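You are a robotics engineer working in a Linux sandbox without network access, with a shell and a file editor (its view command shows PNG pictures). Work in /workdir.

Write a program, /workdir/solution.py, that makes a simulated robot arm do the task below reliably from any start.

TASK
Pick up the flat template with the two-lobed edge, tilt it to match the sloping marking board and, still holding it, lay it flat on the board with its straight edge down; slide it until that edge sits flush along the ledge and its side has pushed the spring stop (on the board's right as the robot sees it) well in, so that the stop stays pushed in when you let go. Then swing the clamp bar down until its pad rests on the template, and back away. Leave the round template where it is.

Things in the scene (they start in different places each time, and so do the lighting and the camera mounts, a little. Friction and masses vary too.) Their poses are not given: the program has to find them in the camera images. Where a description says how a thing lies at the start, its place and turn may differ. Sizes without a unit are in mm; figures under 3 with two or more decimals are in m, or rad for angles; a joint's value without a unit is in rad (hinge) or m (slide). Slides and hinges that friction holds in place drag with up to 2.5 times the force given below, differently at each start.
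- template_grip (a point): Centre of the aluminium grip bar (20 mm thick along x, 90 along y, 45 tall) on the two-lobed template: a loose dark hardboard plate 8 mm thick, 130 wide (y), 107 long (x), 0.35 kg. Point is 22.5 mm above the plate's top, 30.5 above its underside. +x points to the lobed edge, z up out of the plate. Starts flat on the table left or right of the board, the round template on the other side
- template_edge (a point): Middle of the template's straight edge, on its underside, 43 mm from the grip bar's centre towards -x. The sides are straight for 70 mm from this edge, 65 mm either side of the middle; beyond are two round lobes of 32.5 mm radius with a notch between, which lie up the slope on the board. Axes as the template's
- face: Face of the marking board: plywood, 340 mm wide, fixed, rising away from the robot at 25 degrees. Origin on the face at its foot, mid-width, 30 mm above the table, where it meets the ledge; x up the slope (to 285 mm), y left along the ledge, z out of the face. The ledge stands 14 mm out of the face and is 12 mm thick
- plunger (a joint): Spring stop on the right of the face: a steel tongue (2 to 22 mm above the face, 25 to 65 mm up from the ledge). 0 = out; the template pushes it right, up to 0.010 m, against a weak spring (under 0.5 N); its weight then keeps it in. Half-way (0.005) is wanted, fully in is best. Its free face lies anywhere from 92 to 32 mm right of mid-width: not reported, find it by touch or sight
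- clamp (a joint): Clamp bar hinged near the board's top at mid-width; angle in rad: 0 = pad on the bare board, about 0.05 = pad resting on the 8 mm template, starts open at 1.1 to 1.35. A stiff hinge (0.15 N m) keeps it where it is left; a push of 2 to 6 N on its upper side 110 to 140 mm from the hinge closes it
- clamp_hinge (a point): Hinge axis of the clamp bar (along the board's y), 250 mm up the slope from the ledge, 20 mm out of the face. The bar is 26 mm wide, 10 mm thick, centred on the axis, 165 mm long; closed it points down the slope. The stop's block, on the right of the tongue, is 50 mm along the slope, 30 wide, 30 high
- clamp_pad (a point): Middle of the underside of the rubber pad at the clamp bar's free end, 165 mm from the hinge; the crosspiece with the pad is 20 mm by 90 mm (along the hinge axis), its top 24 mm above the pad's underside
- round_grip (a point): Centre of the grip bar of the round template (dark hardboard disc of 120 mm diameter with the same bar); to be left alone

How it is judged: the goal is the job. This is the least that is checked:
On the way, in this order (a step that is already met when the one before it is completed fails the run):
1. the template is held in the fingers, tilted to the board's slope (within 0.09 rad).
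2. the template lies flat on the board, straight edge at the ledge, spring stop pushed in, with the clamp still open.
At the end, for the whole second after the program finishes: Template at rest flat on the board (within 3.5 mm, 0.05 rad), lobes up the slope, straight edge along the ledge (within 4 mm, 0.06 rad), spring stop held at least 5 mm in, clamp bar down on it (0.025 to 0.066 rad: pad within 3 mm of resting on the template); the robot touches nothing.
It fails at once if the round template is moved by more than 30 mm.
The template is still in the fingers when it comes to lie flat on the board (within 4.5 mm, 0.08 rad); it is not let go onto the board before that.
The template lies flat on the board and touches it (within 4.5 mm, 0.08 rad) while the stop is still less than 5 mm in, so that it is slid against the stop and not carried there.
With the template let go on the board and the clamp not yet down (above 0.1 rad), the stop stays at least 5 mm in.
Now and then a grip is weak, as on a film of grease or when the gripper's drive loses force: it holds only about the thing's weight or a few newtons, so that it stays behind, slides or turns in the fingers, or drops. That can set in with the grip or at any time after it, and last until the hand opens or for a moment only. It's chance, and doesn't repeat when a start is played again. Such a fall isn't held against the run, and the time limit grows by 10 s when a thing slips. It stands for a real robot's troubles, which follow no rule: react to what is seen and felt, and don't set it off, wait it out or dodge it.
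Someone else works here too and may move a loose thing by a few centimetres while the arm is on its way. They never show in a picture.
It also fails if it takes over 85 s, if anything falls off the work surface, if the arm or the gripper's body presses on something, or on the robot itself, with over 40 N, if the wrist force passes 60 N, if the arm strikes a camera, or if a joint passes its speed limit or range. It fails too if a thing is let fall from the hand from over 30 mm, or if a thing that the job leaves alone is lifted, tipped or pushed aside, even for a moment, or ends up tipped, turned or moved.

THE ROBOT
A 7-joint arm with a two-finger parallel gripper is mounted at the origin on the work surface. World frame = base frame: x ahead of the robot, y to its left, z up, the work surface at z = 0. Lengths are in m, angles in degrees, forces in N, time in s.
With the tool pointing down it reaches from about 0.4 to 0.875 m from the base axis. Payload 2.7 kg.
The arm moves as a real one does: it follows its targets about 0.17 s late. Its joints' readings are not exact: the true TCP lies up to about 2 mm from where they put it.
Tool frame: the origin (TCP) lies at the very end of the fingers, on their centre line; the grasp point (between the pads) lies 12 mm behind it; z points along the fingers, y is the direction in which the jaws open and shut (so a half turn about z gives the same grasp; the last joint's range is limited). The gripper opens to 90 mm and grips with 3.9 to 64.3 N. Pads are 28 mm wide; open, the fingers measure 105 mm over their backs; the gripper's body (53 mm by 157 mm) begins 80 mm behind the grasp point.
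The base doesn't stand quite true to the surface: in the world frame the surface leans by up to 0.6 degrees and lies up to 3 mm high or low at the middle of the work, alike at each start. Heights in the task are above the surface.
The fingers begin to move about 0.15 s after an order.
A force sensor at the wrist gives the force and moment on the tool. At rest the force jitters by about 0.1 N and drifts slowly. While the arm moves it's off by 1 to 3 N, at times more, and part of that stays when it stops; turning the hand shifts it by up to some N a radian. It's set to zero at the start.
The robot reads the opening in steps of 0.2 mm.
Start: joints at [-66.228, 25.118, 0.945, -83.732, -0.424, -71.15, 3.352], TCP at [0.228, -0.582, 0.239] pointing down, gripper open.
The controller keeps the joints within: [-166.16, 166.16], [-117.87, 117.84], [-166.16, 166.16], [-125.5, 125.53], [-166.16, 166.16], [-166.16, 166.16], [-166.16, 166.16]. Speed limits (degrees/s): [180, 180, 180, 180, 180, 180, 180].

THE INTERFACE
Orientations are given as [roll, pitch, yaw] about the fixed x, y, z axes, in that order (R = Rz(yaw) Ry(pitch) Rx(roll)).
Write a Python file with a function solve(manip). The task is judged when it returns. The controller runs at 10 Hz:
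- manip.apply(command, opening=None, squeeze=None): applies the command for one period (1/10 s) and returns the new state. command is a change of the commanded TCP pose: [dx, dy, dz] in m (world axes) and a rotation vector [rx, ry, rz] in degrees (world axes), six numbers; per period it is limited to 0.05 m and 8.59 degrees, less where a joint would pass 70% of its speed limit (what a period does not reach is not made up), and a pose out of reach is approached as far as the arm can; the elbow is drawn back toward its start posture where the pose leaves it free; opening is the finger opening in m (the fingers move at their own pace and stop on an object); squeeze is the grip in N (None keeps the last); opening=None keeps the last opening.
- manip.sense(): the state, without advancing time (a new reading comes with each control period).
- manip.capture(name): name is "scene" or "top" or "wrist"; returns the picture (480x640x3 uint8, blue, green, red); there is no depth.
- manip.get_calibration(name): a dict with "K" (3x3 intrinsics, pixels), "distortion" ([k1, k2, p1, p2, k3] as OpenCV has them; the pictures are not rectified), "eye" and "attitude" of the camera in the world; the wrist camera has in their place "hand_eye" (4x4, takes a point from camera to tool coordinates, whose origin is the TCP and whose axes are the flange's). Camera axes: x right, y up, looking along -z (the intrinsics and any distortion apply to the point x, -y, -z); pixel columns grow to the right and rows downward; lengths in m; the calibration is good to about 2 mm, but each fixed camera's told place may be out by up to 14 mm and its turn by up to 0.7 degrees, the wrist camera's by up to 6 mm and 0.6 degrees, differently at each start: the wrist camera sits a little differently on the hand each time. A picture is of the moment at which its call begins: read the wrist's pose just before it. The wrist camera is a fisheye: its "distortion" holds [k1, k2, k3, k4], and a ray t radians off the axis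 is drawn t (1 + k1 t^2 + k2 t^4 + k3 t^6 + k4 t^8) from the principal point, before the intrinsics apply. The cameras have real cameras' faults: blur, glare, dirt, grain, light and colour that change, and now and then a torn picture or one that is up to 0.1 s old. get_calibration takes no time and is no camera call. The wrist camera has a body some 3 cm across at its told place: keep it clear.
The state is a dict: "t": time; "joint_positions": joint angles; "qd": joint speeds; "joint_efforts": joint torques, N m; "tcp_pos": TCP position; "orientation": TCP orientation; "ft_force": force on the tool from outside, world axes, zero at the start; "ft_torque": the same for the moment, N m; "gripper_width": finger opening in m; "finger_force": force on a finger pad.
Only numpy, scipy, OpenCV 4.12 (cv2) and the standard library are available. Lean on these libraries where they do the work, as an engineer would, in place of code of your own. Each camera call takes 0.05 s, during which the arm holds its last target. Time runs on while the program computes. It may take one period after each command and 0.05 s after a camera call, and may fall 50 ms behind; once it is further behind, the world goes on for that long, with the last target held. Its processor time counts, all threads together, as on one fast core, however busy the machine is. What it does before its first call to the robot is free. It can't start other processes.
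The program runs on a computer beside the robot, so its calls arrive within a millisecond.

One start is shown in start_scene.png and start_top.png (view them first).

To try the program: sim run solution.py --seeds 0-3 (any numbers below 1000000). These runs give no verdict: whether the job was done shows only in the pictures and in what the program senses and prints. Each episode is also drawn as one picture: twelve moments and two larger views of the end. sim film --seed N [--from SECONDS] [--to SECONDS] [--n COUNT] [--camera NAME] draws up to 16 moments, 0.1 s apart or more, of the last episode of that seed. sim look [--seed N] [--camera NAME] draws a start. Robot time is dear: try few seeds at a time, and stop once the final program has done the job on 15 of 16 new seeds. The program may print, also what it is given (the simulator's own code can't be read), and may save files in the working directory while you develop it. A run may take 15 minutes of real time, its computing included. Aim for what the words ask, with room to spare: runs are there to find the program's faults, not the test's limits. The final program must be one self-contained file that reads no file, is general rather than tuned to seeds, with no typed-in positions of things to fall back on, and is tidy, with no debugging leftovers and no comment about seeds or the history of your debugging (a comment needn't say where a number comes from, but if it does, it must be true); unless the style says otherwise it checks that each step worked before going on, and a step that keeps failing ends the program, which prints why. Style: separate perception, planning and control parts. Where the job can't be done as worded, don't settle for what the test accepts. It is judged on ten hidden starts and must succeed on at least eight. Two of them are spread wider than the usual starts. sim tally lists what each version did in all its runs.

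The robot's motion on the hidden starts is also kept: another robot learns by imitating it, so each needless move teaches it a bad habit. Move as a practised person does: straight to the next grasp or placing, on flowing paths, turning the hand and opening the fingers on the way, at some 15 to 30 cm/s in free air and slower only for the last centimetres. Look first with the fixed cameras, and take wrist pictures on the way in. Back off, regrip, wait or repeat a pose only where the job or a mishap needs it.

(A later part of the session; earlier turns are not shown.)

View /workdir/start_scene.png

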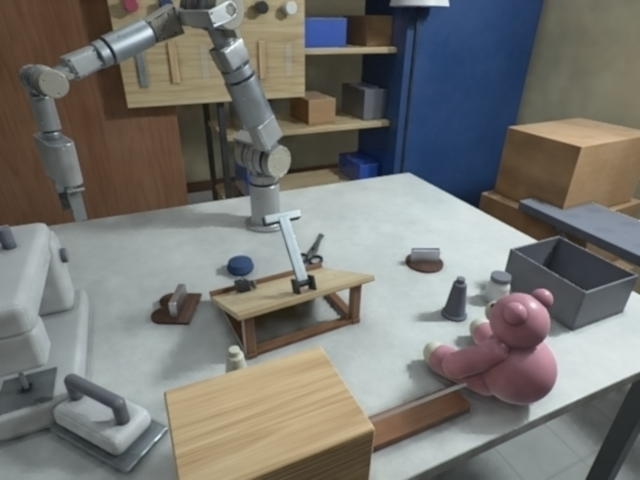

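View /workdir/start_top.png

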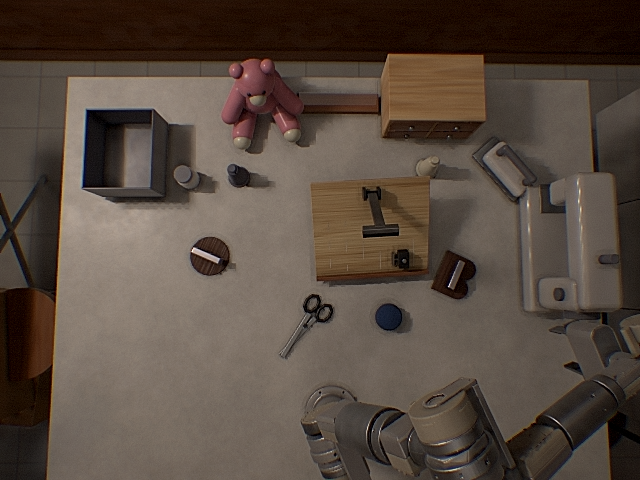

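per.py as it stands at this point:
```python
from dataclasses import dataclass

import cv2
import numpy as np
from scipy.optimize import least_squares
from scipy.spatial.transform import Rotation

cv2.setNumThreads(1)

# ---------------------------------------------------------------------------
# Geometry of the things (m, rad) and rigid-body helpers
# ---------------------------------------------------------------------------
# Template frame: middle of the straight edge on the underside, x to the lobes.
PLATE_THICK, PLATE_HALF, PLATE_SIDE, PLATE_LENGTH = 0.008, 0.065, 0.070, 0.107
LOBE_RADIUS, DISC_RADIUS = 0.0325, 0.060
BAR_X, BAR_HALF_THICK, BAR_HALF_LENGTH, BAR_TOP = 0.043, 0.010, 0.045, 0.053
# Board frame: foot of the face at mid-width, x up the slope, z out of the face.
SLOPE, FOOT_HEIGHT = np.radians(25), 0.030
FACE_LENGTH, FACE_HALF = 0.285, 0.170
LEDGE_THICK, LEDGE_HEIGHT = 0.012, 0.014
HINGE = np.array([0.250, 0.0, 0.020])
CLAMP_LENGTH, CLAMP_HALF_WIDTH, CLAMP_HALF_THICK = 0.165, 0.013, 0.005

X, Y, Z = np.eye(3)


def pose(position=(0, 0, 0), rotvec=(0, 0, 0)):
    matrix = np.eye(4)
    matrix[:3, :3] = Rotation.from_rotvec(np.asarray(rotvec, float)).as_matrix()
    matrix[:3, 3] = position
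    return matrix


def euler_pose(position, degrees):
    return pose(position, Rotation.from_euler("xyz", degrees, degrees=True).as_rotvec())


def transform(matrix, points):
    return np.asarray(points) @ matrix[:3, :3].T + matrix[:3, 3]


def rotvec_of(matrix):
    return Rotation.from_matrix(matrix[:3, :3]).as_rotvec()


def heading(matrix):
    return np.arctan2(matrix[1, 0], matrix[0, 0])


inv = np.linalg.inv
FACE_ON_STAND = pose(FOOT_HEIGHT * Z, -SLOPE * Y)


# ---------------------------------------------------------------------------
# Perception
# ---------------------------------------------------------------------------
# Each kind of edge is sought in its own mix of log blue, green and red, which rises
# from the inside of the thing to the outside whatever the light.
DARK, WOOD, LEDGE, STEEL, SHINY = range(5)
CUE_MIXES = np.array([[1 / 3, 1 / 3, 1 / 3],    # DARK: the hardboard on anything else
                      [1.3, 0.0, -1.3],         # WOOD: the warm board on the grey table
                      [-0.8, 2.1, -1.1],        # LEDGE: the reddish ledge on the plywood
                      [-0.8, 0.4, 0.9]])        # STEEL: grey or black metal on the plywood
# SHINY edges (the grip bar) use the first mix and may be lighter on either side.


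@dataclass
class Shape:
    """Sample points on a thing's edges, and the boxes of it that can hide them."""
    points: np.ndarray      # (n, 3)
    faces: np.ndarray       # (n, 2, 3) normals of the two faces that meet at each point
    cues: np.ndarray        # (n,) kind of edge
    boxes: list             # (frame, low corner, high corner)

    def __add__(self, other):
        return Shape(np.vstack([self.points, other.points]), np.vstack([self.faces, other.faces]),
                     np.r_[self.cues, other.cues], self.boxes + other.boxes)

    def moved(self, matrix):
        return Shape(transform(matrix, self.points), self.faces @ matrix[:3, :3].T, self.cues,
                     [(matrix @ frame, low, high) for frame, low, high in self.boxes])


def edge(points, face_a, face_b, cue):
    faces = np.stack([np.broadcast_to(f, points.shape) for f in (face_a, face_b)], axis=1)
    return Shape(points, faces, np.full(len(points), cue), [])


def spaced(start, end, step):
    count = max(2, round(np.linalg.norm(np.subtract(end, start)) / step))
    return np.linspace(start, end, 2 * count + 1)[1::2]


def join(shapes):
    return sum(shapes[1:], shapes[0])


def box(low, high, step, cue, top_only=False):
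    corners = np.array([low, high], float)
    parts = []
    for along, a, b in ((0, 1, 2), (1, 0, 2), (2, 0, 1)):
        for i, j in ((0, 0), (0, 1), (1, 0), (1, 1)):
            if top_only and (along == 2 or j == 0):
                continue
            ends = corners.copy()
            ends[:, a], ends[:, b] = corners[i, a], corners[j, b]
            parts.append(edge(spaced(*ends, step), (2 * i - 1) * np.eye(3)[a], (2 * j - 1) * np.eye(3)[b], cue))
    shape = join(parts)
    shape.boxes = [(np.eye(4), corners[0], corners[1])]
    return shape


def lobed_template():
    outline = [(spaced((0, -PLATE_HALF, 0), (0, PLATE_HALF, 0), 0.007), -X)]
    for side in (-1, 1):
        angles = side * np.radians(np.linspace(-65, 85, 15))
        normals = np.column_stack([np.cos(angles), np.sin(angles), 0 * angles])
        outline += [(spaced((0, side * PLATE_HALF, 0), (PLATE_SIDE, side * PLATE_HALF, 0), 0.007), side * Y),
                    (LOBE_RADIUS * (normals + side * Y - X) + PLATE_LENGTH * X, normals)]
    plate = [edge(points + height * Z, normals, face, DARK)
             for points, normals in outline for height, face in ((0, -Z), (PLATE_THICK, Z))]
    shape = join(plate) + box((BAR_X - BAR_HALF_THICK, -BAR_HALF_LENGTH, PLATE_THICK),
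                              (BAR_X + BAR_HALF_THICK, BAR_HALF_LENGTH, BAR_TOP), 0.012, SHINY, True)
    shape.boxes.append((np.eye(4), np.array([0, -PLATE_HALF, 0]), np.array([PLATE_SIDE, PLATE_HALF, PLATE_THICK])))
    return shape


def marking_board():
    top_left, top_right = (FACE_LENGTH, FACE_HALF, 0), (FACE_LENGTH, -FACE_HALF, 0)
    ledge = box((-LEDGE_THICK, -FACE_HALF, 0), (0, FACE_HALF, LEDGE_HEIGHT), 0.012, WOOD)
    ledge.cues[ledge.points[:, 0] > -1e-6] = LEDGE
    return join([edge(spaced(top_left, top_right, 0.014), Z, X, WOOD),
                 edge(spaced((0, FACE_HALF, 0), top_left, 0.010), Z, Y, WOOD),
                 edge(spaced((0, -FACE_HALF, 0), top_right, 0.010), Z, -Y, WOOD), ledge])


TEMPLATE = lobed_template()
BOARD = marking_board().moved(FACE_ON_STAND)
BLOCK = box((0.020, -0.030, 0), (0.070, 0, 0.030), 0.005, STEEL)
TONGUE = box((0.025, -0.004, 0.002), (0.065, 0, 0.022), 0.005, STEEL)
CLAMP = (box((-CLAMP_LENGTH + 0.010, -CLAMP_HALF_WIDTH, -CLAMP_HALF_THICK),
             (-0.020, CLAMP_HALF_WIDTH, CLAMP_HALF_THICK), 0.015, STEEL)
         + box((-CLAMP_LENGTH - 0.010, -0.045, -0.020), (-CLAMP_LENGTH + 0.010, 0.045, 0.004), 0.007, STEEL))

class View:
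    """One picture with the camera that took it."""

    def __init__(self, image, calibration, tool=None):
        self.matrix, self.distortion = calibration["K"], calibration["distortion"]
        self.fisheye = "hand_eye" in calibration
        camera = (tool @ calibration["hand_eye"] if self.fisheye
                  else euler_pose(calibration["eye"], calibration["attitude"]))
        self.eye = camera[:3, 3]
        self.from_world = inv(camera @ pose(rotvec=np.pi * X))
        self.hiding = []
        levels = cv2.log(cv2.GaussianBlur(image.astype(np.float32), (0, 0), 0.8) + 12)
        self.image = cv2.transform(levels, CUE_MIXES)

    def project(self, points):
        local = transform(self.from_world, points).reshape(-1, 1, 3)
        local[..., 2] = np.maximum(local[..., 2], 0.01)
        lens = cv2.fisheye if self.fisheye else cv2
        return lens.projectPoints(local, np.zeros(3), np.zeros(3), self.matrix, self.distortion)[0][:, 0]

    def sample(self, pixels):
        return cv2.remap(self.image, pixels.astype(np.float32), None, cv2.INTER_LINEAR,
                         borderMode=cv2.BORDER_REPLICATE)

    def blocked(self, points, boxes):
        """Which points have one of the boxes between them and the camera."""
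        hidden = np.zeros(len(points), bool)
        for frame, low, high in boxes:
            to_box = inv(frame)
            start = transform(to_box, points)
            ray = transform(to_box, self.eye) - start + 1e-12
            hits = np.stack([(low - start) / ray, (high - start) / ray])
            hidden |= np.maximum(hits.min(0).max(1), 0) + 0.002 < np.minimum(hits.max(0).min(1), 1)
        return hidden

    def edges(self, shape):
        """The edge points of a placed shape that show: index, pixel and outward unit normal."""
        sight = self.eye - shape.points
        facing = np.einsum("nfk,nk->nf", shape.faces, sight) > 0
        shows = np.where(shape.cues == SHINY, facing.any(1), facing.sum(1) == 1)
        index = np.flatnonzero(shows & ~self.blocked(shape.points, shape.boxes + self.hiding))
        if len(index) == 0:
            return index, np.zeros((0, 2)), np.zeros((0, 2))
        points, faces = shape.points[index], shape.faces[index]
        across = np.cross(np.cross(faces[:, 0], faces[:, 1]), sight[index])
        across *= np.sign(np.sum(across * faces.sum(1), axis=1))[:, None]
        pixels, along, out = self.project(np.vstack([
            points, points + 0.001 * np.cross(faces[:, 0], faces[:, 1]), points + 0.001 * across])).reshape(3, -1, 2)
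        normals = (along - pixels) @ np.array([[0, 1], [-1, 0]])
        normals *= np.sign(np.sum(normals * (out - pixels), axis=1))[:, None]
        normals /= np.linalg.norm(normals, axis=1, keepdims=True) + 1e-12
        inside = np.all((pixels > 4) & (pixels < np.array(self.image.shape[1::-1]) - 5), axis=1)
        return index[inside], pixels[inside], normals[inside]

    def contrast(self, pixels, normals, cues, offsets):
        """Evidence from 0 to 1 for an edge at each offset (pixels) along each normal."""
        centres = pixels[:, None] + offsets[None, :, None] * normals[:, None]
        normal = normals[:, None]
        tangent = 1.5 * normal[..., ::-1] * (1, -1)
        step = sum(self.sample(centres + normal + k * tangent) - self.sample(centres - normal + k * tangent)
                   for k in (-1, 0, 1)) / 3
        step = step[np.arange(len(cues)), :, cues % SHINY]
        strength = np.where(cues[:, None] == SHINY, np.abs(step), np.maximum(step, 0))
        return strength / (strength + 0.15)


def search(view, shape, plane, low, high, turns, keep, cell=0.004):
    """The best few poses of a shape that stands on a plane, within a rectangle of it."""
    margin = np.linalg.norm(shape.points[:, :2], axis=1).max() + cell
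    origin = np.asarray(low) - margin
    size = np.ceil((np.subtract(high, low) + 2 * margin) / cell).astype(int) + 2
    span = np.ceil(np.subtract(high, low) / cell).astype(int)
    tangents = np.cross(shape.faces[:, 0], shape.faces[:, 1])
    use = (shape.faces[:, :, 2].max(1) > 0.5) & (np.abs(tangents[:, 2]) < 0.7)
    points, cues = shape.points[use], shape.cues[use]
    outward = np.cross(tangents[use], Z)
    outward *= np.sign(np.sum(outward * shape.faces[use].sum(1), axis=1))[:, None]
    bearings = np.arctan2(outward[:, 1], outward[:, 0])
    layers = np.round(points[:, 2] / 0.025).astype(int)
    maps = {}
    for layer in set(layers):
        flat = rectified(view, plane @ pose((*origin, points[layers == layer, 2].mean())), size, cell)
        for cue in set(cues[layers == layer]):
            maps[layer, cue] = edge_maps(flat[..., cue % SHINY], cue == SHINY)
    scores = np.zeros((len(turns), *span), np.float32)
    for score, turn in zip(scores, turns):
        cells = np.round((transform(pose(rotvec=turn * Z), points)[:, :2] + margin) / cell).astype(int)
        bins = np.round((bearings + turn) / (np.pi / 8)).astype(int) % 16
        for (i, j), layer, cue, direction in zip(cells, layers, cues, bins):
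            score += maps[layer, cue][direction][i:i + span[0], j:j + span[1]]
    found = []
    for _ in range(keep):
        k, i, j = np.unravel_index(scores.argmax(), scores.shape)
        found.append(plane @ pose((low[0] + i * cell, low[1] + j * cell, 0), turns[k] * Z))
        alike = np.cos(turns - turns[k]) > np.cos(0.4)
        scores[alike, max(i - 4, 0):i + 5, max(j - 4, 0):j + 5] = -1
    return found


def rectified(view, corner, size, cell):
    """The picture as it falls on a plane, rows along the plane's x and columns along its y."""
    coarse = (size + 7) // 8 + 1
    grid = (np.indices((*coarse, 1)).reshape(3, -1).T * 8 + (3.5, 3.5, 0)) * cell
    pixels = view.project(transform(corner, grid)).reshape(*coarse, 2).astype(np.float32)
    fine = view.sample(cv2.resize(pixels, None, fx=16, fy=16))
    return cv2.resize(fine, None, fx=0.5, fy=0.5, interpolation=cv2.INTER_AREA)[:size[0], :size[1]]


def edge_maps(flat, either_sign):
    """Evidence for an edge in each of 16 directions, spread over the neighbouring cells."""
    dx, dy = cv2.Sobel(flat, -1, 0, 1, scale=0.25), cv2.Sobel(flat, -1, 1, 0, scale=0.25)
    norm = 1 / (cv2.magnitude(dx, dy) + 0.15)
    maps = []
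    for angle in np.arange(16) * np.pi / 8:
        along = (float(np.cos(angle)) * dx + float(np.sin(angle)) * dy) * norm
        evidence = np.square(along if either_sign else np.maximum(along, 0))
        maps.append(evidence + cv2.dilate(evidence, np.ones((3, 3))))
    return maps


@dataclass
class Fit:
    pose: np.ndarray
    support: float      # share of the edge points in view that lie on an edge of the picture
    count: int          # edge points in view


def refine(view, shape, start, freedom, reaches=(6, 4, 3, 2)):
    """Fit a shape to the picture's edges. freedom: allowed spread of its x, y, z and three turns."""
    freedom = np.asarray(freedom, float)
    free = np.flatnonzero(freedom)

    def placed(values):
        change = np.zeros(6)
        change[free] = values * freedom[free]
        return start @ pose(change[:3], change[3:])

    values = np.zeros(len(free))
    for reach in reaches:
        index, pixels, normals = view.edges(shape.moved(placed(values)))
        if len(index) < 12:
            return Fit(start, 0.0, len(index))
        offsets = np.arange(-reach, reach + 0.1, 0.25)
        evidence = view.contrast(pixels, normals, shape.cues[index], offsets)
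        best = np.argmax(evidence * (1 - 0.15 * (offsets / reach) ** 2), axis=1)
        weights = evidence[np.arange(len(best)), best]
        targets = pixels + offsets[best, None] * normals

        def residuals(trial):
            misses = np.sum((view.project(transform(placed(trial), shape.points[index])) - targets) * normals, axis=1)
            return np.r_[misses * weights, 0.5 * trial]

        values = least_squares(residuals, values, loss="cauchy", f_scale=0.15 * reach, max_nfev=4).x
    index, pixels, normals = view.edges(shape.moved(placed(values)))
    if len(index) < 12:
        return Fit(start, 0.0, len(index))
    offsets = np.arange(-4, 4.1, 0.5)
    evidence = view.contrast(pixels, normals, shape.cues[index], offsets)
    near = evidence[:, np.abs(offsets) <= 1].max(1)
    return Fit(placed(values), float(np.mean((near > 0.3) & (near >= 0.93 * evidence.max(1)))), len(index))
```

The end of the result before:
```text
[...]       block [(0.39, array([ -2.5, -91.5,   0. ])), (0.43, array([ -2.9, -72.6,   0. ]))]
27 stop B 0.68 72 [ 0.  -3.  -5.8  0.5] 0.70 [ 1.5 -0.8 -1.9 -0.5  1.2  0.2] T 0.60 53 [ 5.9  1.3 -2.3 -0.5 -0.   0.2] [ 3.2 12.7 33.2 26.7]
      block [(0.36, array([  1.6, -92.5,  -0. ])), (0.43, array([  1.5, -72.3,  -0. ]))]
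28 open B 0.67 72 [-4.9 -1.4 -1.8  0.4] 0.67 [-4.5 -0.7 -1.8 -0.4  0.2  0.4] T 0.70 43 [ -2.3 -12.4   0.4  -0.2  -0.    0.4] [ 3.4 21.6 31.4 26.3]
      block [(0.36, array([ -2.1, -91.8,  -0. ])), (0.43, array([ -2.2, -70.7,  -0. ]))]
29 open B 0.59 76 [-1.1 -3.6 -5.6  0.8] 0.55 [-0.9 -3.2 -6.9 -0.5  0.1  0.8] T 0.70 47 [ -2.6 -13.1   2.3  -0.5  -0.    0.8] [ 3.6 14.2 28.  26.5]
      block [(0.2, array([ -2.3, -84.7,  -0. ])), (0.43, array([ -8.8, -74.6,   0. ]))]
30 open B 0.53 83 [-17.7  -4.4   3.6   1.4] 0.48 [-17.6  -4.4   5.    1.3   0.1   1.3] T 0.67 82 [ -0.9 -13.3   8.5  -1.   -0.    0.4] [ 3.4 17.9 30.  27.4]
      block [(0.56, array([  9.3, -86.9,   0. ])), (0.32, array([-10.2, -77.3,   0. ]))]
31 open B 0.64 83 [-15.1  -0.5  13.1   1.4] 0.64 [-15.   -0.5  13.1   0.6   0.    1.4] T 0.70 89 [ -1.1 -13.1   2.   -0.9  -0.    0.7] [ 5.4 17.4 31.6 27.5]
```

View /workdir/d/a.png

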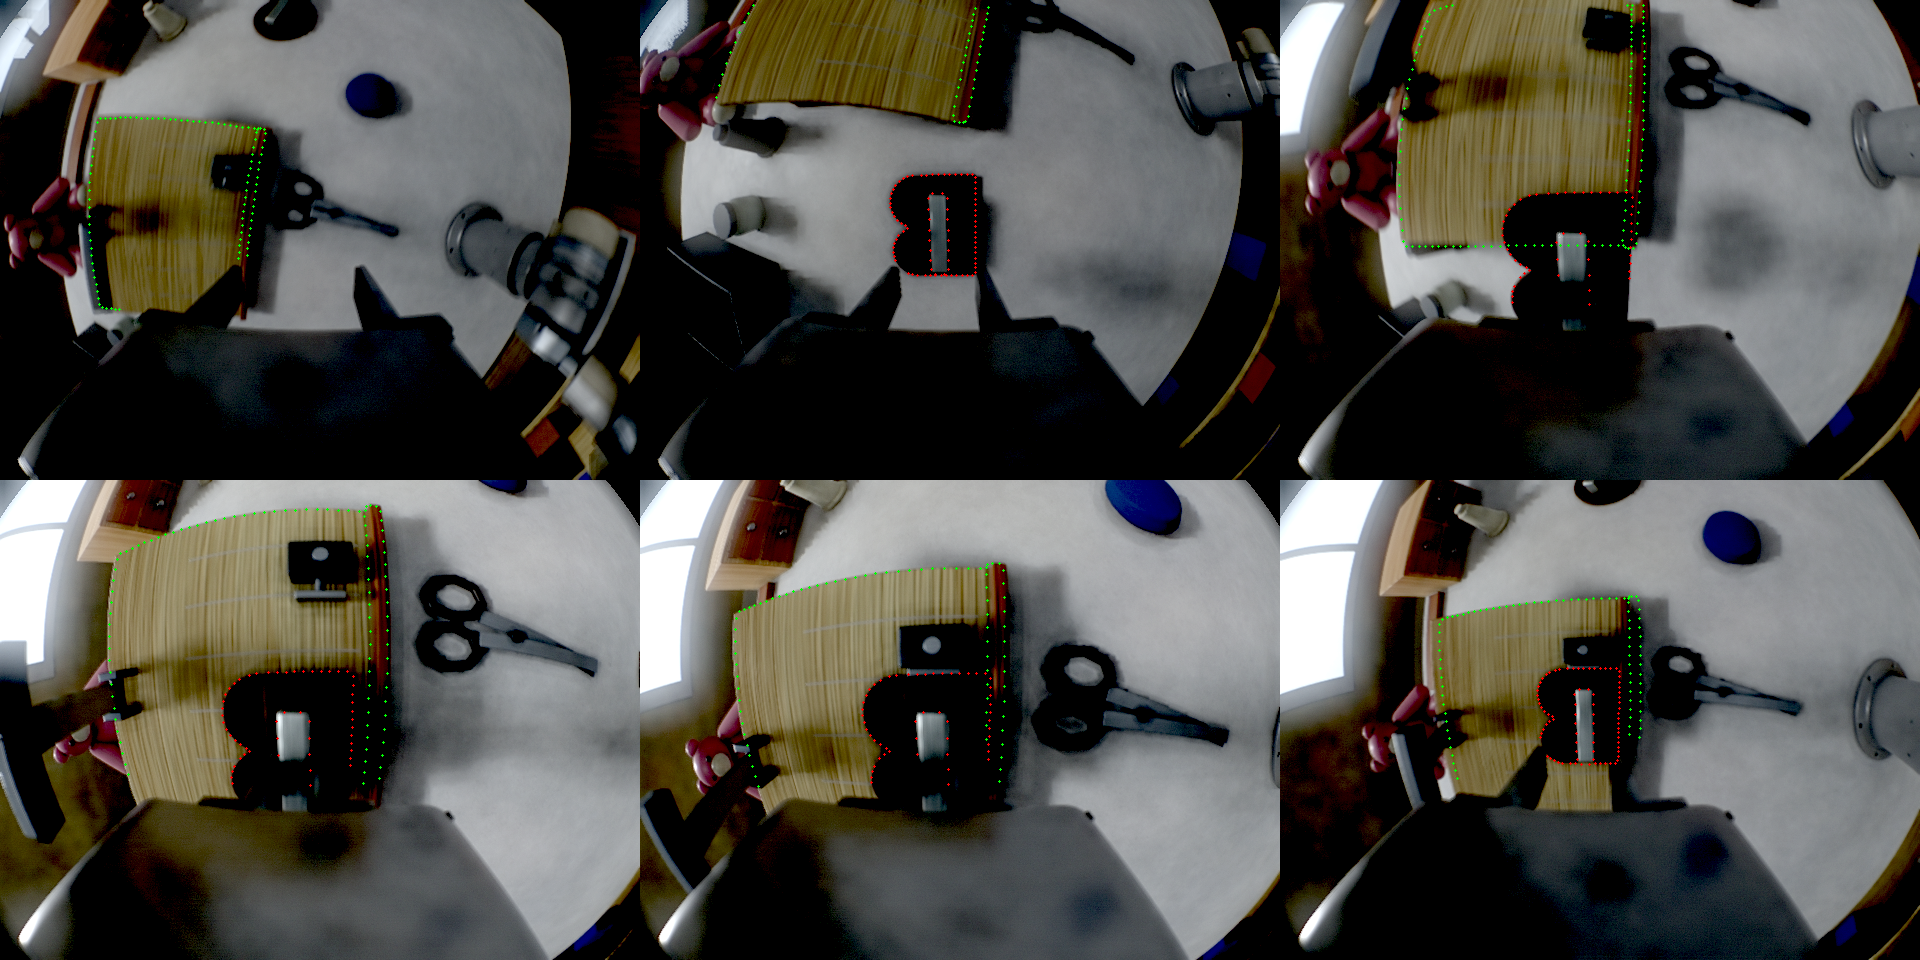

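```bash
cd /workdir; python3 - <<'E'
s=open('per.py').read()
s=s.replace("from dataclasses import dataclass\n",'''"""Lay the two-lobed template on the marking board, slide it home and clamp it.

Perception fits edge models of the things to the top and wrist pictures, planning turns
their poses into routes for the hand, and control follows the routes and feels for the
face, the ledge, the stop and the clamp's seat.
"""
from collections import deque
from dataclasses import dataclass
from itertools import product
''')
s=s.replace("LOBE_RADIUS, DISC_RADIUS = 0.0325, 0.060","LOBE_RADIUS = 0.0325")
s=s.replace("CLAMP_LENGTH, CLAMP_HALF_WIDTH, CLAMP_HALF_THICK = 0.165, 0.013, 0.005\n","""CLAMP_LENGTH, CLAMP_HALF_WIDTH, CLAMP_HALF_THICK = 0.165, 0.013, 0.005
CLAMP_SHUT = 0.05
STOP_TRAVEL, BLOCK_HEIGHT = 0.010, 0.030
# Tool frame: origin at the fingertips, z along the fingers, jaws along y.
PAD_DEPTH, FINGER_HALF_WIDTH, FINGER_THICK = 0.012, 0.014, 0.0075
BODY_LOW, BODY_HIGH = np.array([-0.0265, -0.0785, -0.210]), np.array([0.0265, 0.0785, -0.092])
""")
s=s.replace("""inv = np.linalg.inv
""",'''def difference(a, b):
    """Shift and turn that take pose a to pose b, in a's axes."""
    change = inv(a) @ b
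    return np.r_[change[:3, 3], rotvec_of(change)]


def median_pose(poses):
    change = np.median([difference(poses[-1], other) for other in poses], axis=0)
    return poses[-1] @ pose(change[:3], change[3:])


def apart(a, b):
    """Distance between two poses of the template, at the worst of its corners."""
    corners = np.array(list(product((0, PLATE_LENGTH), (-PLATE_HALF, PLATE_HALF), (0,))))
    return np.linalg.norm(transform(a, corners) - transform(b, corners), axis=1).max()


class Mishap(Exception):
    """A step went wrong and can be tried again."""


class Failure(Exception):
    """The job cannot go on."""


''').replace("X, Y, Z = np.eye(3)\n","X, Y, Z = np.eye(3)\ninv = np.linalg.inv\n")
s=s.replace('''BLOCK = box((0.020, -0.030, 0), (0.070, 0, 0.030), 0.005, STEEL)
TONGUE = box((0.025, -0.004, 0.002), (0.065, 0, 0.022), 0.005, STEEL)
''','''# The stop's y is counted from the tongue's free face, with the tongue out.
STOP = (box((0.020, -0.048, 0), (0.070, -0.018, BLOCK_HEIGHT), 0.006, STEEL)
        + box((0.025, -0.005, 0.002), (0.065, 0, 0.022), 0.008, STEEL))
''')
s=s.replace("""                 edge(spaced((0, -FACE_HALF, 0), top_right, 0.010), Z, -Y, WOOD), ledge])""","""                 edge(spaced((0, -FACE_HALF, 0), top_right, 0.010), Z, -Y, WOOD), ledge])""")
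s=s.replace("""BOARD = marking_board().moved(FACE_ON_STAND)
""","""BOARD = marking_board().moved(FACE_ON_STAND)
SLAB = (FACE_ON_STAND, np.array([-LEDGE_THICK, -FACE_HALF, -0.012]), np.array([FACE_LENGTH, FACE_HALF, 0]))
""")
s+='''

def best_fit(view, shape, starts, freedom, reaches):
    return max((refine(view, shape, start, freedom, reaches) for start in starts), key=lambda fit: fit.support)


def best_value(view, shape_at, values):
    """The value at which a shape with one unknown agrees best with the picture."""
    def agreement(value):
        shape = shape_at(value)
        index, pixels, normals = view.edges(shape)
        return view.contrast(pixels, normals, shape.cues[index], np.zeros(1)).mean()
    return max(values, key=agreement)


@dataclass
class Scene:
    """What is believed about the things. The board's pose is that of its stand on the table."""
    board: np.ndarray
    template: np.ndarray
    stop_y: float = 0.0
    clamp_angle: float = 0.0

    @property
    def face(self):
        return self.board @ FACE_ON_STAND

    @property
    def home_y(self):
        """The template's y on the face when the stop is fully in."""
        return self.stop_y - STOP_TRAVEL + PLATE_HALF

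    def stop(self, y=None):
        return STOP.moved(self.face @ pose((self.stop_y if y is None else y) * Y))

    def clamp(self, angle=None):
        return CLAMP.moved(self.face @ pose(HINGE, (self.clamp_angle if angle is None else angle) * Y))


class Eyes:
    """Finds the things with the top camera and keeps track of them with the wrist camera."""
    ALL_ROUND = np.radians(np.arange(0, 360, 8))

    def __init__(self, manip):
        self.manip = manip
        self.calibration = {name: manip.get_calibration(name) for name in ("top", "wrist")}
        self.board_fixes = deque(maxlen=3)

    def top_view(self):
        return View(self.manip.capture("top"), self.calibration["top"])

    def wrist_view(self):
        state = self.manip.sense()
        tool = euler_pose(state["tcp_pos"], state["orientation"])
        view = View(self.manip.capture("wrist"), self.calibration["wrist"], tool)
        view.hiding = [(tool, BODY_LOW, BODY_HIGH)]
        for side in (-1, 1):
            middle = side * (state["gripper_width"] / 2 + 0.010)
            view.hiding.append((tool @ pose(middle * Y), np.array([-FINGER_HALF_WIDTH, -0.010, BODY_HIGH[2]]),
                                np.array([FINGER_HALF_WIDTH, 0.010, 0])))
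        return view

    def survey(self):
        for _ in range(4):
            view = self.top_view()
            starts = search(view, BOARD, np.eye(4), (0.30, -0.35), (0.75, 0.35),
                            np.radians(np.arange(-36, 37, 3)), 3, 0.005)
            board = best_fit(view, BOARD, starts, (0.02, 0.02, 0.003, 0, 0, 0.1), (6, 4, 3, 2))
            view.hiding = [(board.pose @ SLAB[0], *SLAB[1:])]
            starts = search(view, TEMPLATE, np.eye(4), (0.20, -0.65), (0.90, 0.65), self.ALL_ROUND, 6)
            template = best_fit(view, TEMPLATE, starts, (0.02, 0.02, 0, 0, 0, 0.2), (3, 2, 2))
            if board.support > 0.7 and template.support > 0.8 and template.count > 40:
                scene = Scene(board.pose, template.pose)
                scene.stop_y = best_value(view, scene.stop, np.arange(-0.098, -0.026, 0.001))
                scene.clamp_angle = best_value(view, scene.clamp, np.arange(1.04, 1.42, 0.02))
                return scene
        raise Failure("the top camera does not show the board and the two-lobed template")

    def update_board(self, view, scene, template):
        """Correct the board's pose from a wrist picture."""
        hand = view.hiding
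        view.hiding = hand + TEMPLATE.moved(template).boxes + scene.clamp().boxes
        shape = BOARD + scene.stop().moved(inv(scene.board))
        starts = [scene.board] + search(view, shape, scene.board, (-0.035, -0.035), (0.035, 0.035),
                                        np.zeros(1), 1, 0.005)
        fit = best_fit(view, shape, starts, (0.01, 0.01, 0, 0, 0, 0.02), (6, 4, 2))
        view.hiding = hand
        if fit.support > 0.5 and fit.count > 50:
            self.board_fixes.append(fit.pose)
            scene.board = median_pose(self.board_fixes)

    @staticmethod
    def template_near(view, expected):
        """The resting template, within a few centimetres of where it is expected, or None."""
        middle = pose(BAR_X * X)
        starts = search(view, TEMPLATE.moved(inv(middle)), expected @ middle, (-0.07, -0.07), (0.07, 0.07),
                        np.radians(np.arange(-40, 41, 8)), 2)
        fit = best_fit(view, TEMPLATE, [start @ inv(middle) for start in starts],
                       (0.02, 0.02, 0, 0, 0, 0.2), (6, 4, 3, 2))
        return fit.pose if fit.support > 0.55 and fit.count > 45 else None

    @staticmethod
    def template_held(view, expected):
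        """The template between the pads, where it can only slide along them or swivel, or None."""
        freedom = (0.005, 0.01, 0.01, 0.1, 0, 0.01)
        fit = refine(view, TEMPLATE, expected, freedom, (8, 5, 3, 2))
        if fit.support < 0.55:
            pivot = pose(GRIP_HEIGHT * Z)
            starts = [expected @ pose((0, along, -down)) @ pivot @ pose(rotvec=swivel * X) @ inv(pivot)
                      for along, down, swivel in product((-0.015, 0, 0.015), (0, 0.018), (-0.3, 0, 0.3))]
            rough = best_fit(view, TEMPLATE, starts, freedom, (8,))
            fit = refine(view, TEMPLATE, rough.pose, freedom, (8, 5, 3, 2))
        return fit.pose if fit.support > 0.55 and fit.count > 30 else None

    def template_anywhere(self, view, scene, around):
        """The template after a fall near a point: on the table, on the face or lying askew."""
        view.hiding = view.hiding + [(scene.face, *SLAB[1:])] + scene.clamp().boxes + scene.stop().boxes
        middle = pose(BAR_X * X)
        centred = TEMPLATE.moved(inv(middle))
        on_face = transform(inv(scene.face), around) * (1, 1, 0)
        level = [pose((*around[:2], 0)), scene.face @ pose(on_face)]
        askew = [pose((*around[:2], 0.045), 0.5 * np.array([np.cos(turn), np.sin(turn), 0]))
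                 for turn in np.arange(8) * np.pi / 4]
        found = Fit(scene.template, 0.0, 0)
        for planes, reach in ((level, 0.2), (askew, 0.14)):
            for plane in planes:
                for start in search(view, centred, plane, (-reach, -reach), (reach, reach), self.ALL_ROUND, 3):
                    fit = refine(view, centred, start, (0.02, 0.02, 0.02, 0.2, 0.2, 0.2), (8, 6, 4, 3, 2))
                    if fit.count > 45 and fit.support > found.support:
                        found = Fit(fit.pose @ inv(middle), fit.support, fit.count)
            if found.support > 0.75:
                break
        return found.pose if found.support > 0.6 else None


# ---------------------------------------------------------------------------
# Planning
# ---------------------------------------------------------------------------
# A route is a list of (tool pose, speed). It is followed in hand coordinates:
# x, y, z, the fingers' tilt from the vertical about x and y, and the turn about them.
FREE_SPEED, NEAR_SPEED, CREEP_SPEED, TURN_SPEED = 0.28, 0.12, 0.004, np.radians(75)
GRIP_HEIGHT = 0.034         # grasp point above the template's underside
LANDING_GAP = (0.009, 0.012)    # room left to the ledge and to the stop's tongue
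PUSH_RADIUS = 0.125
# The arm, as fitted to its joint readings: the folded elbow keeps the wrist from
# coming closer than this to the shoulder, and swings aside as it gets there.
WRIST_BEHIND_TCP, SHOULDER_HEIGHT, SHOULDER_OFFSET = 0.332, 0.259, 0.071
FOLDED_REACH, EASY_REACH = 0.405, 0.435
POINTING_DOWN = pose(rotvec=np.pi * X)


def hand_coordinates(tool):
    """The turn is counted so that the last joint stays within half a turn of its middle."""
    axis = np.cross(tool[:3, 2], Z)
    tilt = axis / np.sinc(np.arccos(np.clip(-tool[2, 2], -1, 1)) / np.pi)
    bearing = np.arctan2(tool[1, 3], tool[0, 3])
    turn = heading(pose(rotvec=-tilt) @ tool)
    return np.r_[tool[:3, 3], tilt[:2], bearing + (turn - bearing + np.pi) % (2 * np.pi) - np.pi]


def tool_pose(hand):
    return pose(hand[:3], (hand[3], hand[4], 0)) @ pose(rotvec=hand[5] * Z) @ POINTING_DOWN


def shifted(matrix, shift):
    return pose(shift) @ matrix


def make_grip(side, lean):
    """Tool pose in the template's frame: jaws across the bar, the hand leaning along it."""
    return (pose((BAR_X, 0, GRIP_HEIGHT), lean * X) @ pose(-PAD_DEPTH * Z, side * np.pi / 2 * Z) @ POINTING_DOWN)


def approach_route(scene, grip, start):
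    """From the start pose to the grasp, passing in front of the open clamp."""
    grasp = scene.template @ grip
    up = scene.template[:3, 2]
    here, there = (transform(inv(scene.board), p[:3, 3]) for p in (start, grasp))
    if np.linalg.norm(there - here) < 0.20:
        offset = start[:3, 3] - grasp[:3, 3]
        aligned = np.linalg.norm(offset - (offset @ up) * up) < 0.015
        route = [] if aligned else [(shifted(start, up * max(0.06 - offset @ up, 0)), NEAR_SPEED)]
        height = np.clip(offset @ up, 0, 0.06) if aligned else 0.06
        return route + [(shifted(grasp, height * up), NEAR_SPEED), (grasp, NEAR_SPEED)]
    above = shifted(grasp, 0.11 * up)
    route = [(above, FREE_SPEED), (shifted(grasp, 0.05 * up), NEAR_SPEED), (grasp, NEAR_SPEED)]
    if here[1] * there[1] < 0:
        via = transform(scene.board, (-0.05, 0.10 * np.sign(there[1]), max(here[2], 0.22)))
        first, second = (np.linalg.norm(via - p[:3, 3]) for p in (start, above))
        share = min(first / (first + second) + 0.1, 1)
        hand = (1 - share) * hand_coordinates(start) + share * hand_coordinates(above)
        route.insert(0, (tool_pose(np.r_[via, hand[3:]]), FREE_SPEED))
    return route


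def carry_route(scene, grip, start, slack):
    """From the template's start pose until it touches the face, beside the stop.

    It crosses the board in front of the open clamp, short of the full tilt by `slack`.
    """
    face = scene.face
    landing = np.array([LANDING_GAP[0], scene.stop_y + LANDING_GAP[1] + PLATE_HALF, 0])
    x, y, z = transform(inv(scene.board), transform(start, BAR_X * X))
    clearance = 0.025 + (BLOCK_HEIGHT if y < landing[1] - 0.008 else 0)

    def crossing(at_y):
        place = (landing[0] - 0.10 * slack, at_y, clearance + PLATE_LENGTH * np.sin(slack))
        return face @ pose(place, slack * Y)

    if abs(y) < FACE_HALF and z > FOOT_HEIGHT:
        lowest = transform(inv(face) @ start, TEMPLATE.points)[:, 2].min()
        stations = [shifted(start, max(clearance - lowest, 0.01) * face[:3, 2])]
    else:
        beside = abs(y) < FACE_HALF + 0.11
        height = FOOT_HEIGHT + np.tan(SLOPE) * np.clip(x + 0.08, 0.03, 0.26) + 0.025 if beside else 0.06
        stations = [shifted(start, max(height - z, 0.02) * Z)]
        if abs(y) > FACE_HALF:
            stations.append(crossing(np.sign(y) * min(abs(y) - 0.02, FACE_HALF + 0.07)))
    route = [(station @ grip, 0.2) for station in stations + [crossing(landing[1])]]
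    descent = ((0.018, 0.08), (0.009, 0.02), (-0.014, CREEP_SPEED))
    return route + [(face @ pose(landing + gap * Z) @ grip, speed) for gap, speed in descent]


def clamp_hand(scene, angle, turn):
    """The upright hand with its closed fingertips on the clamp bar's upper side."""
    lift = CLAMP_HALF_THICK + FINGER_THICK * abs(np.sin(angle - SLOPE))
    tip = transform(scene.face @ pose(HINGE, angle * Y), (-PUSH_RADIUS, 0, lift))
    return tool_pose(np.r_[tip, 0, 0, turn])


def clamp_route(scene, start):
    """Off the grip bar, up and over the clamp's free end, and round with the bar until it is down."""
    turn = heading(scene.board) + np.pi / 2 * np.sign(hand_coordinates(start)[5] - heading(scene.board))
    bar = transform(inv(scene.board), scene.clamp().points)
    front, top = bar[:, 0].min(), bar[:, 2].max()
    y = transform(inv(scene.board), start[:3, 3])[1]
    over = ((front - BODY_HIGH[1] - 0.028, y / 2, top + BODY_HIGH[2] + 0.015),
            (front - 0.025, 0, top + 0.030), (front + 0.045, 0, top + 0.030))
    route = [(shifted(start, 0.035 * scene.face[:3, 2]), 0.15)]
    route += [(tool_pose(np.r_[transform(scene.board, point), 0, 0, turn]), 0.22) for point in over]
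    return route + swing_route(scene, turn)


def swing_route(scene, turn):
    swing = np.linspace(scene.clamp_angle + 0.18, CLAMP_SHUT + 0.16, 10)
    return ([(clamp_hand(scene, angle, turn), 0.16) for angle in swing]
            + [(clamp_hand(scene, CLAMP_SHUT + 0.08, turn), 0.04),
               (clamp_hand(scene, CLAMP_SHUT - 0.12, turn), 0.006)])


def box_distance(points, frame, low, high):
    local = transform(inv(frame), points)
    outside = np.maximum(low - local, local - high)
    return np.linalg.norm(np.maximum(outside, 0), axis=1) + np.minimum(outside.max(1), 0)


def route_risk(scene, camera, poses):
    """How far a series of poses comes too near the board, the clamp or the arm's limits."""
    ends = np.array([hand_coordinates(p) for p in poses])
    hands = np.vstack([np.linspace(a, b, 4, endpoint=False) for a, b in zip(ends, ends[1:])])
    tools = [tool_pose(hand) for hand in hands]
    clamp = scene.clamp().points[::3]
    corners = np.array(list(product(*zip(BODY_LOW, BODY_HIGH))))
    room = np.inf
    for tool in tools:
        lens = transform(tool, camera)
        board = box_distance(np.vstack([lens, transform(tool, corners)]), scene.face, *SLAB[1:])
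        room = min(room, box_distance(clamp, tool, BODY_LOW, BODY_HIGH).min(), board[1:].min(),
                   min(board[0], np.linalg.norm(clamp - lens, axis=1).min()) - 0.025)
    wrists = np.array([transform(tool, -WRIST_BEHIND_TCP * Z) for tool in tools])
    reach = np.hypot(np.hypot(wrists[:, 0], wrists[:, 1]) + SHOULDER_OFFSET, wrists[:, 2] - SHOULDER_HEIGHT).min()
    last_joint = np.abs(np.arctan2(ends[:, 1], ends[:, 0]) - ends[:, 5]).max()
    return (max(0.015 - room, 0) / 0.003 + (max(EASY_REACH - reach, 0) / (EASY_REACH - FOLDED_REACH) * 2) ** 2
            + max(last_joint - np.radians(145), 0) / np.radians(3))


def choose_grip(scene, camera, start):
    """The grip and the crossing tilt that give the safest route with the least turning and leaning."""
    options = []
    for side, lean, slack in product((-1, 1), np.radians((0, -10, 10, -20, 20)), np.radians((0, 10))):
        grip = make_grip(side, lean)
        turns = [hand_coordinates(p)[5] for p in (start, scene.template @ grip, scene.face @ grip)]
        # With side -1 the camera faces the stop, and the last joint has more room.
        effort = 0.5 * np.abs(np.diff(turns)).sum() + 0.2 * side + 4 * abs(lean) + 2 * slack
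        options.append((effort, slack, grip))
    best_cost, best = np.inf, None
    for effort, slack, grip in sorted(options, key=lambda option: option[0]):
        if effort < best_cost:
            route = approach_route(scene, grip, start) + carry_route(scene, grip, scene.template, slack)
            cost = effort + route_risk(scene, camera, [tool for tool, _ in route])
            if cost < best_cost:
                best_cost, best = cost, (grip, slack)
    return best


# ---------------------------------------------------------------------------
# Control
# ---------------------------------------------------------------------------
PERIOD, LAG = 0.1, 0.2
OPENING, RELEASE_OPENING, SQUEEZE = 0.068, 0.046, 30.0
BUMP_FORCE = 25.0


class Arm:
    """Moves the hand along routes and keeps the recent forces."""

    def __init__(self, manip):
        self.manip = manip
        self.state = manip.sense()
        self.target = hand_coordinates(self.tool)
        self.targets = deque([(self.state["t"], self.target)], maxlen=8)
        self.forces = deque([self.force], maxlen=10)
        self.opening = OPENING

    @property
    def tool(self):
        return euler_pose(self.state["tcp_pos"], self.state["orientation"])

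    @property
    def force(self):
        return np.asarray(self.state["ft_force"])

    @property
    def holding(self):
        return self.opening == 0 and abs(self.state["gripper_width"] - 2 * BAR_HALF_THICK) < 0.005

    def resting_force(self):
        """The force reading of a moment ago, before any contact that is just setting in."""
        return np.median(list(self.forces)[:7], axis=0)

    def step(self, target):
        old, new = tool_pose(self.target), tool_pose(target)
        command = np.r_[new[:3, 3] - old[:3, 3], np.degrees(rotvec_of(new @ inv(old)))]
        self.state = self.manip.apply(command, self.opening, SQUEEZE)
        self.target = target
        self.targets.append((self.state["t"], target))
        self.forces.append(self.force)
        self.allow_for_shortfall()

    def allow_for_shortfall(self):
        """The controller drops motion that it cannot make: move the remembered target to match."""
        times, targets = (np.array(column) for column in zip(*self.targets))
        due = np.array([np.interp(times[-1] - LAG, times, column) for column in targets.T])
        miss = hand_coordinates(self.tool) - due
        shift = np.zeros(6)
        for part, allowed in ((slice(0, 3), 0.005), (slice(3, 6), 0.015)):
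            allowed += 0.7 * np.linalg.norm(np.diff(targets[-5:, part], axis=0), axis=1).max()
            size = np.linalg.norm(miss[part])
            if size > allowed:
                shift[part] = miss[part] * (1 - allowed / size)
        self.target = self.target + shift
        self.targets = deque([(t, target + shift) for t, target in self.targets], maxlen=8)

    def follow(self, plan):
        """Follow the route that plan() gives, asking for it afresh in each period.

        A point runs along the route's straight legs and the hand is sent to the mean of its
        last few places, which rounds the corners. Yields the number of the leg in each period.
        """
        point, leg = self.target, 0
        trail = deque([point] * 4, maxlen=4)
        while True:
            route, time_left = plan(), PERIOD
            while time_left > 0:
                leg = min(leg, len(route) - 1)
                goal, speed = hand_coordinates(route[leg][0]), route[leg][1]
                way = goal - point
                needed = max(np.linalg.norm(way[:3]) / speed, np.linalg.norm(way[3:]) / TURN_SPEED)
                point = goal if needed <= time_left else point + way * time_left / needed
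                time_left -= needed
                if leg == len(route) - 1:
                    break
                leg += time_left > 0
            trail.append(point)
            self.step(np.mean(trail, axis=0))
            push = self.force - self.resting_force()
            if np.linalg.norm(push) > BUMP_FORCE:
                self.give_way(push)
                raise Mishap("the hand bumped into something")
            yield leg
            if leg == len(route) - 1 and time_left >= 0 and np.ptp(trail, axis=0).max() < 0.002:
                return

    def move(self, route):
        for _ in self.follow(lambda: route):
            pass

    def give_way(self, push):
        self.step(hand_coordinates(shifted(self.tool, 0.008 * push / np.linalg.norm(push))))
        self.wait(lambda: False, 4)

    def wait(self, done, periods):
        for _ in range(periods):
            self.step(self.target)
            if done():
                return True
        return False

    def open(self, width):
        self.opening = width
        self.wait(lambda: self.state["gripper_width"] > min(width - 0.004, 0.032), 10)


class Job:
    """The steps of the task, each with its check."""

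    def __init__(self, manip):
        self.arm, self.eyes = Arm(manip), Eyes(manip)
        self.scene = self.eyes.survey()
        self.grip, self.slack = None, 0.0
        self.laid = False       # the template has been laid on the face by the hand

    def run(self):
        self.retry("seat the template", self.seat_template, 6)
        self.retry("close the clamp", self.close_clamp, 3)
        self.back_away()

    def retry(self, aim, step, tries):
        for attempt in range(tries):
            try:
                return step(attempt)
            except Mishap as mishap:
                print(f"{self.arm.state['t']:.1f} s: {mishap}")
        raise Failure(f"could not {aim} in {tries} tries")

    def seat_template(self, attempt):
        if not self.arm.holding:
            if attempt:
                self.find_again()
            self.pick()
        if not (self.laid and self.lies_ready()):
            self.lay_down()
        try:
            self.slide_home()
        finally:
            self.arm.open(RELEASE_OPENING)
        self.check_seated()

    def held_template(self):
        return self.arm.tool @ inv(self.grip)

    def on_face(self, template):
        return difference(self.scene.face, template)

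    def lies_ready(self):
        """Whether the held template lies flat and square on the face, ready to slide."""
        place = self.on_face(self.held_template())
        return (abs(place[2]) < 0.008 and np.linalg.norm(place[3:]) < 0.05
                and place[0] > -0.006 and place[1] > self.scene.home_y - 0.006)

    def find_again(self):
        """Find the template after a mishap: from where the hand is, then from higher up."""
        arm, scene = self.arm, self.scene
        arm.open(OPENING)
        around = transform(scene.template, BAR_X * X)
        for rise in (0, 0.07, 0.07):
            if rise:
                arm.move([(shifted(arm.tool, rise * scene.face[:3, 2]), 0.2)])
            arm.wait(lambda: np.abs(arm.state["qd"]).max() < 3, 5)
            found = self.eyes.template_anywhere(self.eyes.wrist_view(), scene, around)
            if found is not None:
                scene.template = found
                return
        raise Failure("the template is not to be seen lying with its grip bar up")

    def pick(self):
        """Go to the grip bar, following it with the wrist camera, and close the fingers on it."""
        arm, eyes, scene = self.arm, self.eyes, self.scene
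        start = arm.tool
        self.grip, self.slack = choose_grip(scene, eyes.calibration["wrist"]["hand_eye"][:3, 3], start)
        arm.opening = OPENING
        sightings, sure, last_look = deque(maxlen=3), False, -np.inf

        def plan():
            route = approach_route(scene, self.grip, start)
            return route if sure else route[:-1]

        for _ in range(4):
            for _ in arm.follow(plan):
                offset = transform(inv(scene.template @ self.grip), arm.tool[:3, 3])
                near = np.linalg.norm(offset) < 0.24 and (np.linalg.norm(offset) > 0.055 or not sure)
                if near and arm.state["t"] - last_look > 0.3:
                    last_look = arm.state["t"]
                    view = eyes.wrist_view()
                    seen = eyes.template_near(view, scene.template)
                    if seen is not None:
                        sure = bool(sightings) and min(apart(seen, old) for old in sightings) < 0.006
                        sightings.append(seen)
                        scene.template = seen
                    if not eyes.board_fixes:
                        eyes.update_board(view, scene, scene.template)
            if sure:
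                break
            start = arm.tool
        else:
            raise Mishap("the wrist camera does not show the template where it was")
        arm.opening = 0
        arm.wait(lambda: arm.state["finger_force"] > 0.5 * SQUEEZE or arm.state["gripper_width"] < 0.01, 10)
        if not arm.holding:
            arm.open(OPENING)
            raise Mishap("the fingers did not close on the grip bar")

    def look_in_hand(self, view, tool, sightings):
        """Correct the grip from a wrist picture taken at the given tool pose."""
        seen = self.eyes.template_held(view, tool @ inv(self.grip))
        if seen is not None:
            sightings.append(inv(tool) @ seen)
            self.grip = inv(median_pose(sightings))

    def lay_down(self):
        """Carry the template to the board, tilting it on the way, and lower it until it touches."""
        arm, eyes, scene = self.arm, self.eyes, self.scene
        self.laid = False
        start = self.held_template()
        sightings, last_look = deque(maxlen=3), arm.state["t"] + 0.2
        for _ in arm.follow(lambda: carry_route(scene, self.grip, start, self.slack)):
            if not arm.holding:
                raise Mishap("the template slipped out of the fingers")
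            scene.template = self.held_template()
            place = self.on_face(scene.template)
            landing = place[2] < 0.012 and np.linalg.norm(place[3:]) < 0.1 and abs(place[1]) < 0.1
            if landing and (arm.force - arm.resting_force()) @ scene.face[:3, 2] > 2.5:
                self.laid = True
                return
            if not landing and arm.state["t"] - last_look > 0.3:
                last_look = arm.state["t"]
                view = eyes.wrist_view()
                self.look_in_hand(view, arm.tool, sightings)
                eyes.update_board(view, scene, self.held_template())
        raise Mishap("the template did not touch the board")

    def slide_home(self):
        """Slide the template down to the ledge and along it until the stop is fully in."""
        arm, scene = self.arm, self.scene
        axes, rest, first_grip = scene.face[:3, :3], arm.resting_force(), self.grip
        sightings = deque([inv(self.grip)], maxlen=3)
        start, on_ledge, drag = arm.target, False, deque(maxlen=8)
        for count in range(90):
            scene.template = self.held_template()
            gap = self.on_face(tool_pose(arm.target) @ inv(self.grip))[:2] - (0, scene.home_y)
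            push = (arm.force - rest) @ axes
            drag.append(push[1])
            friction = 0.6 * (max(push[2], 0) + on_ledge * max(push[0], 0))
            on_ledge = on_ledge or push[0] > 3 + friction
            at_stop = push[1] > 7 + friction
            if on_ledge and at_stop:
                break
            if not arm.holding or apart(inv(first_grip), inv(self.grip)) > 0.007:
                raise Mishap("the template slid in the fingers")
            if min(gap) < -0.020:
                raise Mishap("the ledge or the stop was not felt")
            step = -PERIOD * np.r_[np.clip(2.0 * gap, 0.007, 0.025), 0]
            if on_ledge:
                step[0] = np.clip(0.00005 * (push[0] - 4), -0.0003, 0.0005)
            if at_stop:
                step[1] = 0
            step[2] = np.clip(0.000015 * (push[2] - 5), -0.0002, 0.0004)
            if (arm.target - start)[:3] @ axes[:, 2] < -0.004:
                step[2] = max(step[2], 0)
            arm.step(arm.target + np.r_[axes @ step, 0, 0, 0])
            if count % 5 == 4:
                self.look_in_hand(self.eyes.wrist_view(), arm.tool, sightings)
        else:
            raise Mishap("the template did not come to rest against the ledge and the stop")

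    def check_seated(self):
        scene = self.scene
        for _ in range(3):
            fit = refine(self.eyes.wrist_view(), TEMPLATE, scene.template, (0.01, 0.01, 0, 0, 0, 0.05), (10, 6, 3, 2))
            place = self.on_face(fit.pose) - (0, scene.home_y, 0, 0, 0, 0)
            if fit.support > 0.4 and np.abs(place[:2]).max() < 0.008 and abs(place[5]) < 0.05:
                return
        raise Mishap("the template is not seen to lie against the ledge and the stop")

    def close_clamp(self, attempt):
        """Push the clamp bar round until its pad is felt to land."""
        arm, scene = self.arm, self.scene
        route = clamp_route(scene, arm.tool)
        normal = scene.face[:3, 2]
        for leg in arm.follow(lambda: route):
            if leg > 1:
                arm.opening = 0
            if leg == len(route) - 1 and (arm.force - arm.resting_force()) @ normal > 5:
                return
        raise Mishap("the clamp's pad was not felt to land")

    def back_away(self):
        arm, scene = self.arm, self.scene
        arm.move([(shifted(arm.tool, 0.11 * scene.face[:3, 2]), 0.22)])
        arm.wait(lambda: False, 2)
        angle = best_value(self.eyes.wrist_view(), scene.clamp, np.arange(0, 1.4, 0.05))
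        print(angle)


def solve(manip):
    try:
        Job(manip).run()
    except Failure as failure:
        print(f"Stopped: {failure}")
'''
open('solution.py','w').write(s)
E
cat > devtail.py <<'E'


# ---- dev logging ----
import pickle, copy, time, sys as _sys
_solve=solve
class Spy:
    def __init__(s,m): s.m=m; s.LOG=[]; s.PIC=[]; s.job=None
    def sense(s): return s.m.sense()
    def get_calibration(s,n): return s.m.get_calibration(n)
    def tag(s):
        f=_sys._getframe(2); n=''
        while f:
            if f.f_code.co_name in('pick','lay_down','slide_home','close_clamp','back_away','find_again','check_seated','survey','seat_template','release') and not n: n=f.f_code.co_name
            if f.f_code.co_name=='run': s.job=f.f_locals['self']
            f=f.f_back
        return n
    def snap(s):
        j=s.job
        return None if j is None else dict(board=j.scene.board,template=j.scene.template,stop=j.scene.stop_y,clamp=j.scene.clamp_angle,grip=j.grip,target=j.arm.target,slack=j.slack)
    def apply(s,c,o=None,q=None):
        tag=s.tag(); st=s.m.apply(c,o,q); s.LOG.append((tag,np.array(c),st,s.snap())); return st
    def capture(s,n):
        tag=s.tag(); st=s.m.sense(); im=s.m.capture(n); s.PIC.append((tag,n,st,im,s.snap())); return im
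def solve(m):
    s=Spy(m); cal={n:m.get_calibration(n) for n in('top','wrist')}
    try: _solve(s)
    finally: pickle.dump(dict(LOG=s.LOG,PIC=s.PIC,cal=cal),open('/workdir/d/r_%d.pkl'%int(time.time()*1000),'wb'))
E
cat > go.sh <<'E'
#!/bin/bash
cd /workdir; cat solution.py devtail.py $EXTRA > dev.py
for s in "$@"; do sim run dev.py --seeds $s | grep -v '^1 run'; mv d/r_*.pkl d/run$s.pkl; done
E
chmod +x go.sh
cat > t4.py <<'E'
from solution import *
import pickle,time
np.set_printoptions(suppress=True,linewidth=200,precision=3)
class M:
    def __init__(s,D): s.D=D
    def capture(s,n): return s.D[n][0]
    def get_calibration(s,n): return s.D[n+'_c']
for k in range(16):
    D=pickle.load(open(f'd/s{k}.pkl','rb')); t0=time.process_time(); sc=Eyes(M(D)).survey(); t1=time.process_time()
    start=euler_pose(D['s']['tcp_pos'],D['s']['orientation']); cam=D['wrist_c']['hand_eye'][:3,3]
    g,sl=choose_grip(sc,cam,start); t2=time.process_time()
    r=approach_route(sc,g,start)+carry_route(sc,g,sc.template,sl)
    print(k,sc.board[:3,3],round(sc.stop_y,3),round(sc.clamp_angle,2),'grip',np.degrees(hand_coordinates(g)[3:]).round(),np.degrees(sl),'turns',np.degrees([hand_coordinates(p@g)[5] for p in(sc.template,sc.face)]).round(),'risk %.2f'%route_risk(sc,cam,[p for p,_ in r]),round(t1-t0,2),round(t2-t1,2))
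E
OMP_NUM_THREADS=1 python3 t4.py
```

```text
0 [0.512 0.056 0.01 ] -0.035 1.32 grip [-0. -0. 90.] 0.0 turns [-31.  84.] risk 0.00 0.27 0.01
1 [ 0.426  0.118 -0.013] -0.067 1.24 grip [ -0.   0. -90.] 0.0 turns [-75. -84.] risk 0.64 0.27 0.01
2 [ 0.439 -0.107  0.018] -0.049 1.22 grip [ -0.   0. -90.] 0.0 turns [-102.  -95.] risk 0.00 0.25 0.01
3 [ 0.46  -0.033  0.008] -0.067 1.28 grip [ -0.   0. -90.] 0.0 turns [  7. -89.] risk 0.00 0.24 0.01
4 [ 0.493 -0.035 -0.005] -0.069 1.26 grip [-0. -0. 90.] 0.0 turns [-17.  85.] risk 0.00 0.23 0.01
5 [ 0.494  0.126 -0.012] -0.068 1.16 grip [ -0.   0. -90.] 0.0 turns [-99. -93.] risk 0.00 0.23 0.01
6 [0.444 0.049 0.002] -0.053 1.14 grip [-0. -0. 90.] 10.0 turns [-36.  89.] risk 0.00 0.23 0.01
7 [0.482 0.042 0.006] -0.037 1.06 grip [-0. -0. 90.] 0.0 turns [-67.  87.] risk 0.00 0.24 0.01
8 [0.455 0.008 0.007] -0.07 1.26 grip [ -0.   0. -90.] 0.0 turns [-17. -87.] risk 0.00 0.23 0.01
9 [0.466 0.014 0.007] -0.035 1.32 grip [ -0.   0. -90.] 0.0 turns [-169.  -87.] risk 0.03 0.23 0.01
10 [0.502 0.015 0.004] -0.083 1.14 grip [ -0.   0. -90.] 0.0 turns [-74. -94.] risk 0.00 0.24 0.01
11 [0.462 0.043 0.001] -0.035 1.14 grip [-0. -0. 90.] 0.0 turns [-91.  85.] risk 0.00 0.23 0.01
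12 [ 0.43   0.142 -0.006] -0.077 1.32 grip [ -0.   0. -90.] 0.0 turns [-73. -94.] risk 0.00 0.23 0.01
13 [0.485 0.036 0.009] -0.034 1.14 grip [ -0.   0. -90.] 0.0 turns [ 24. -93.] risk 0.00 0.23 0.01
14 [ 0.464 -0.123  0.   ] -0.077 1.22 grip [ -0.   0. -90.] 0.0 turns [-16. -86.] risk 0.00 0.24 0.01
15 [ 0.447 -0.034  0.   ] -0.084 1.16 grip [ -0.   0. -90.] 0.0 turns [ 20. -95.] risk 0.18 0.24 0.01
```

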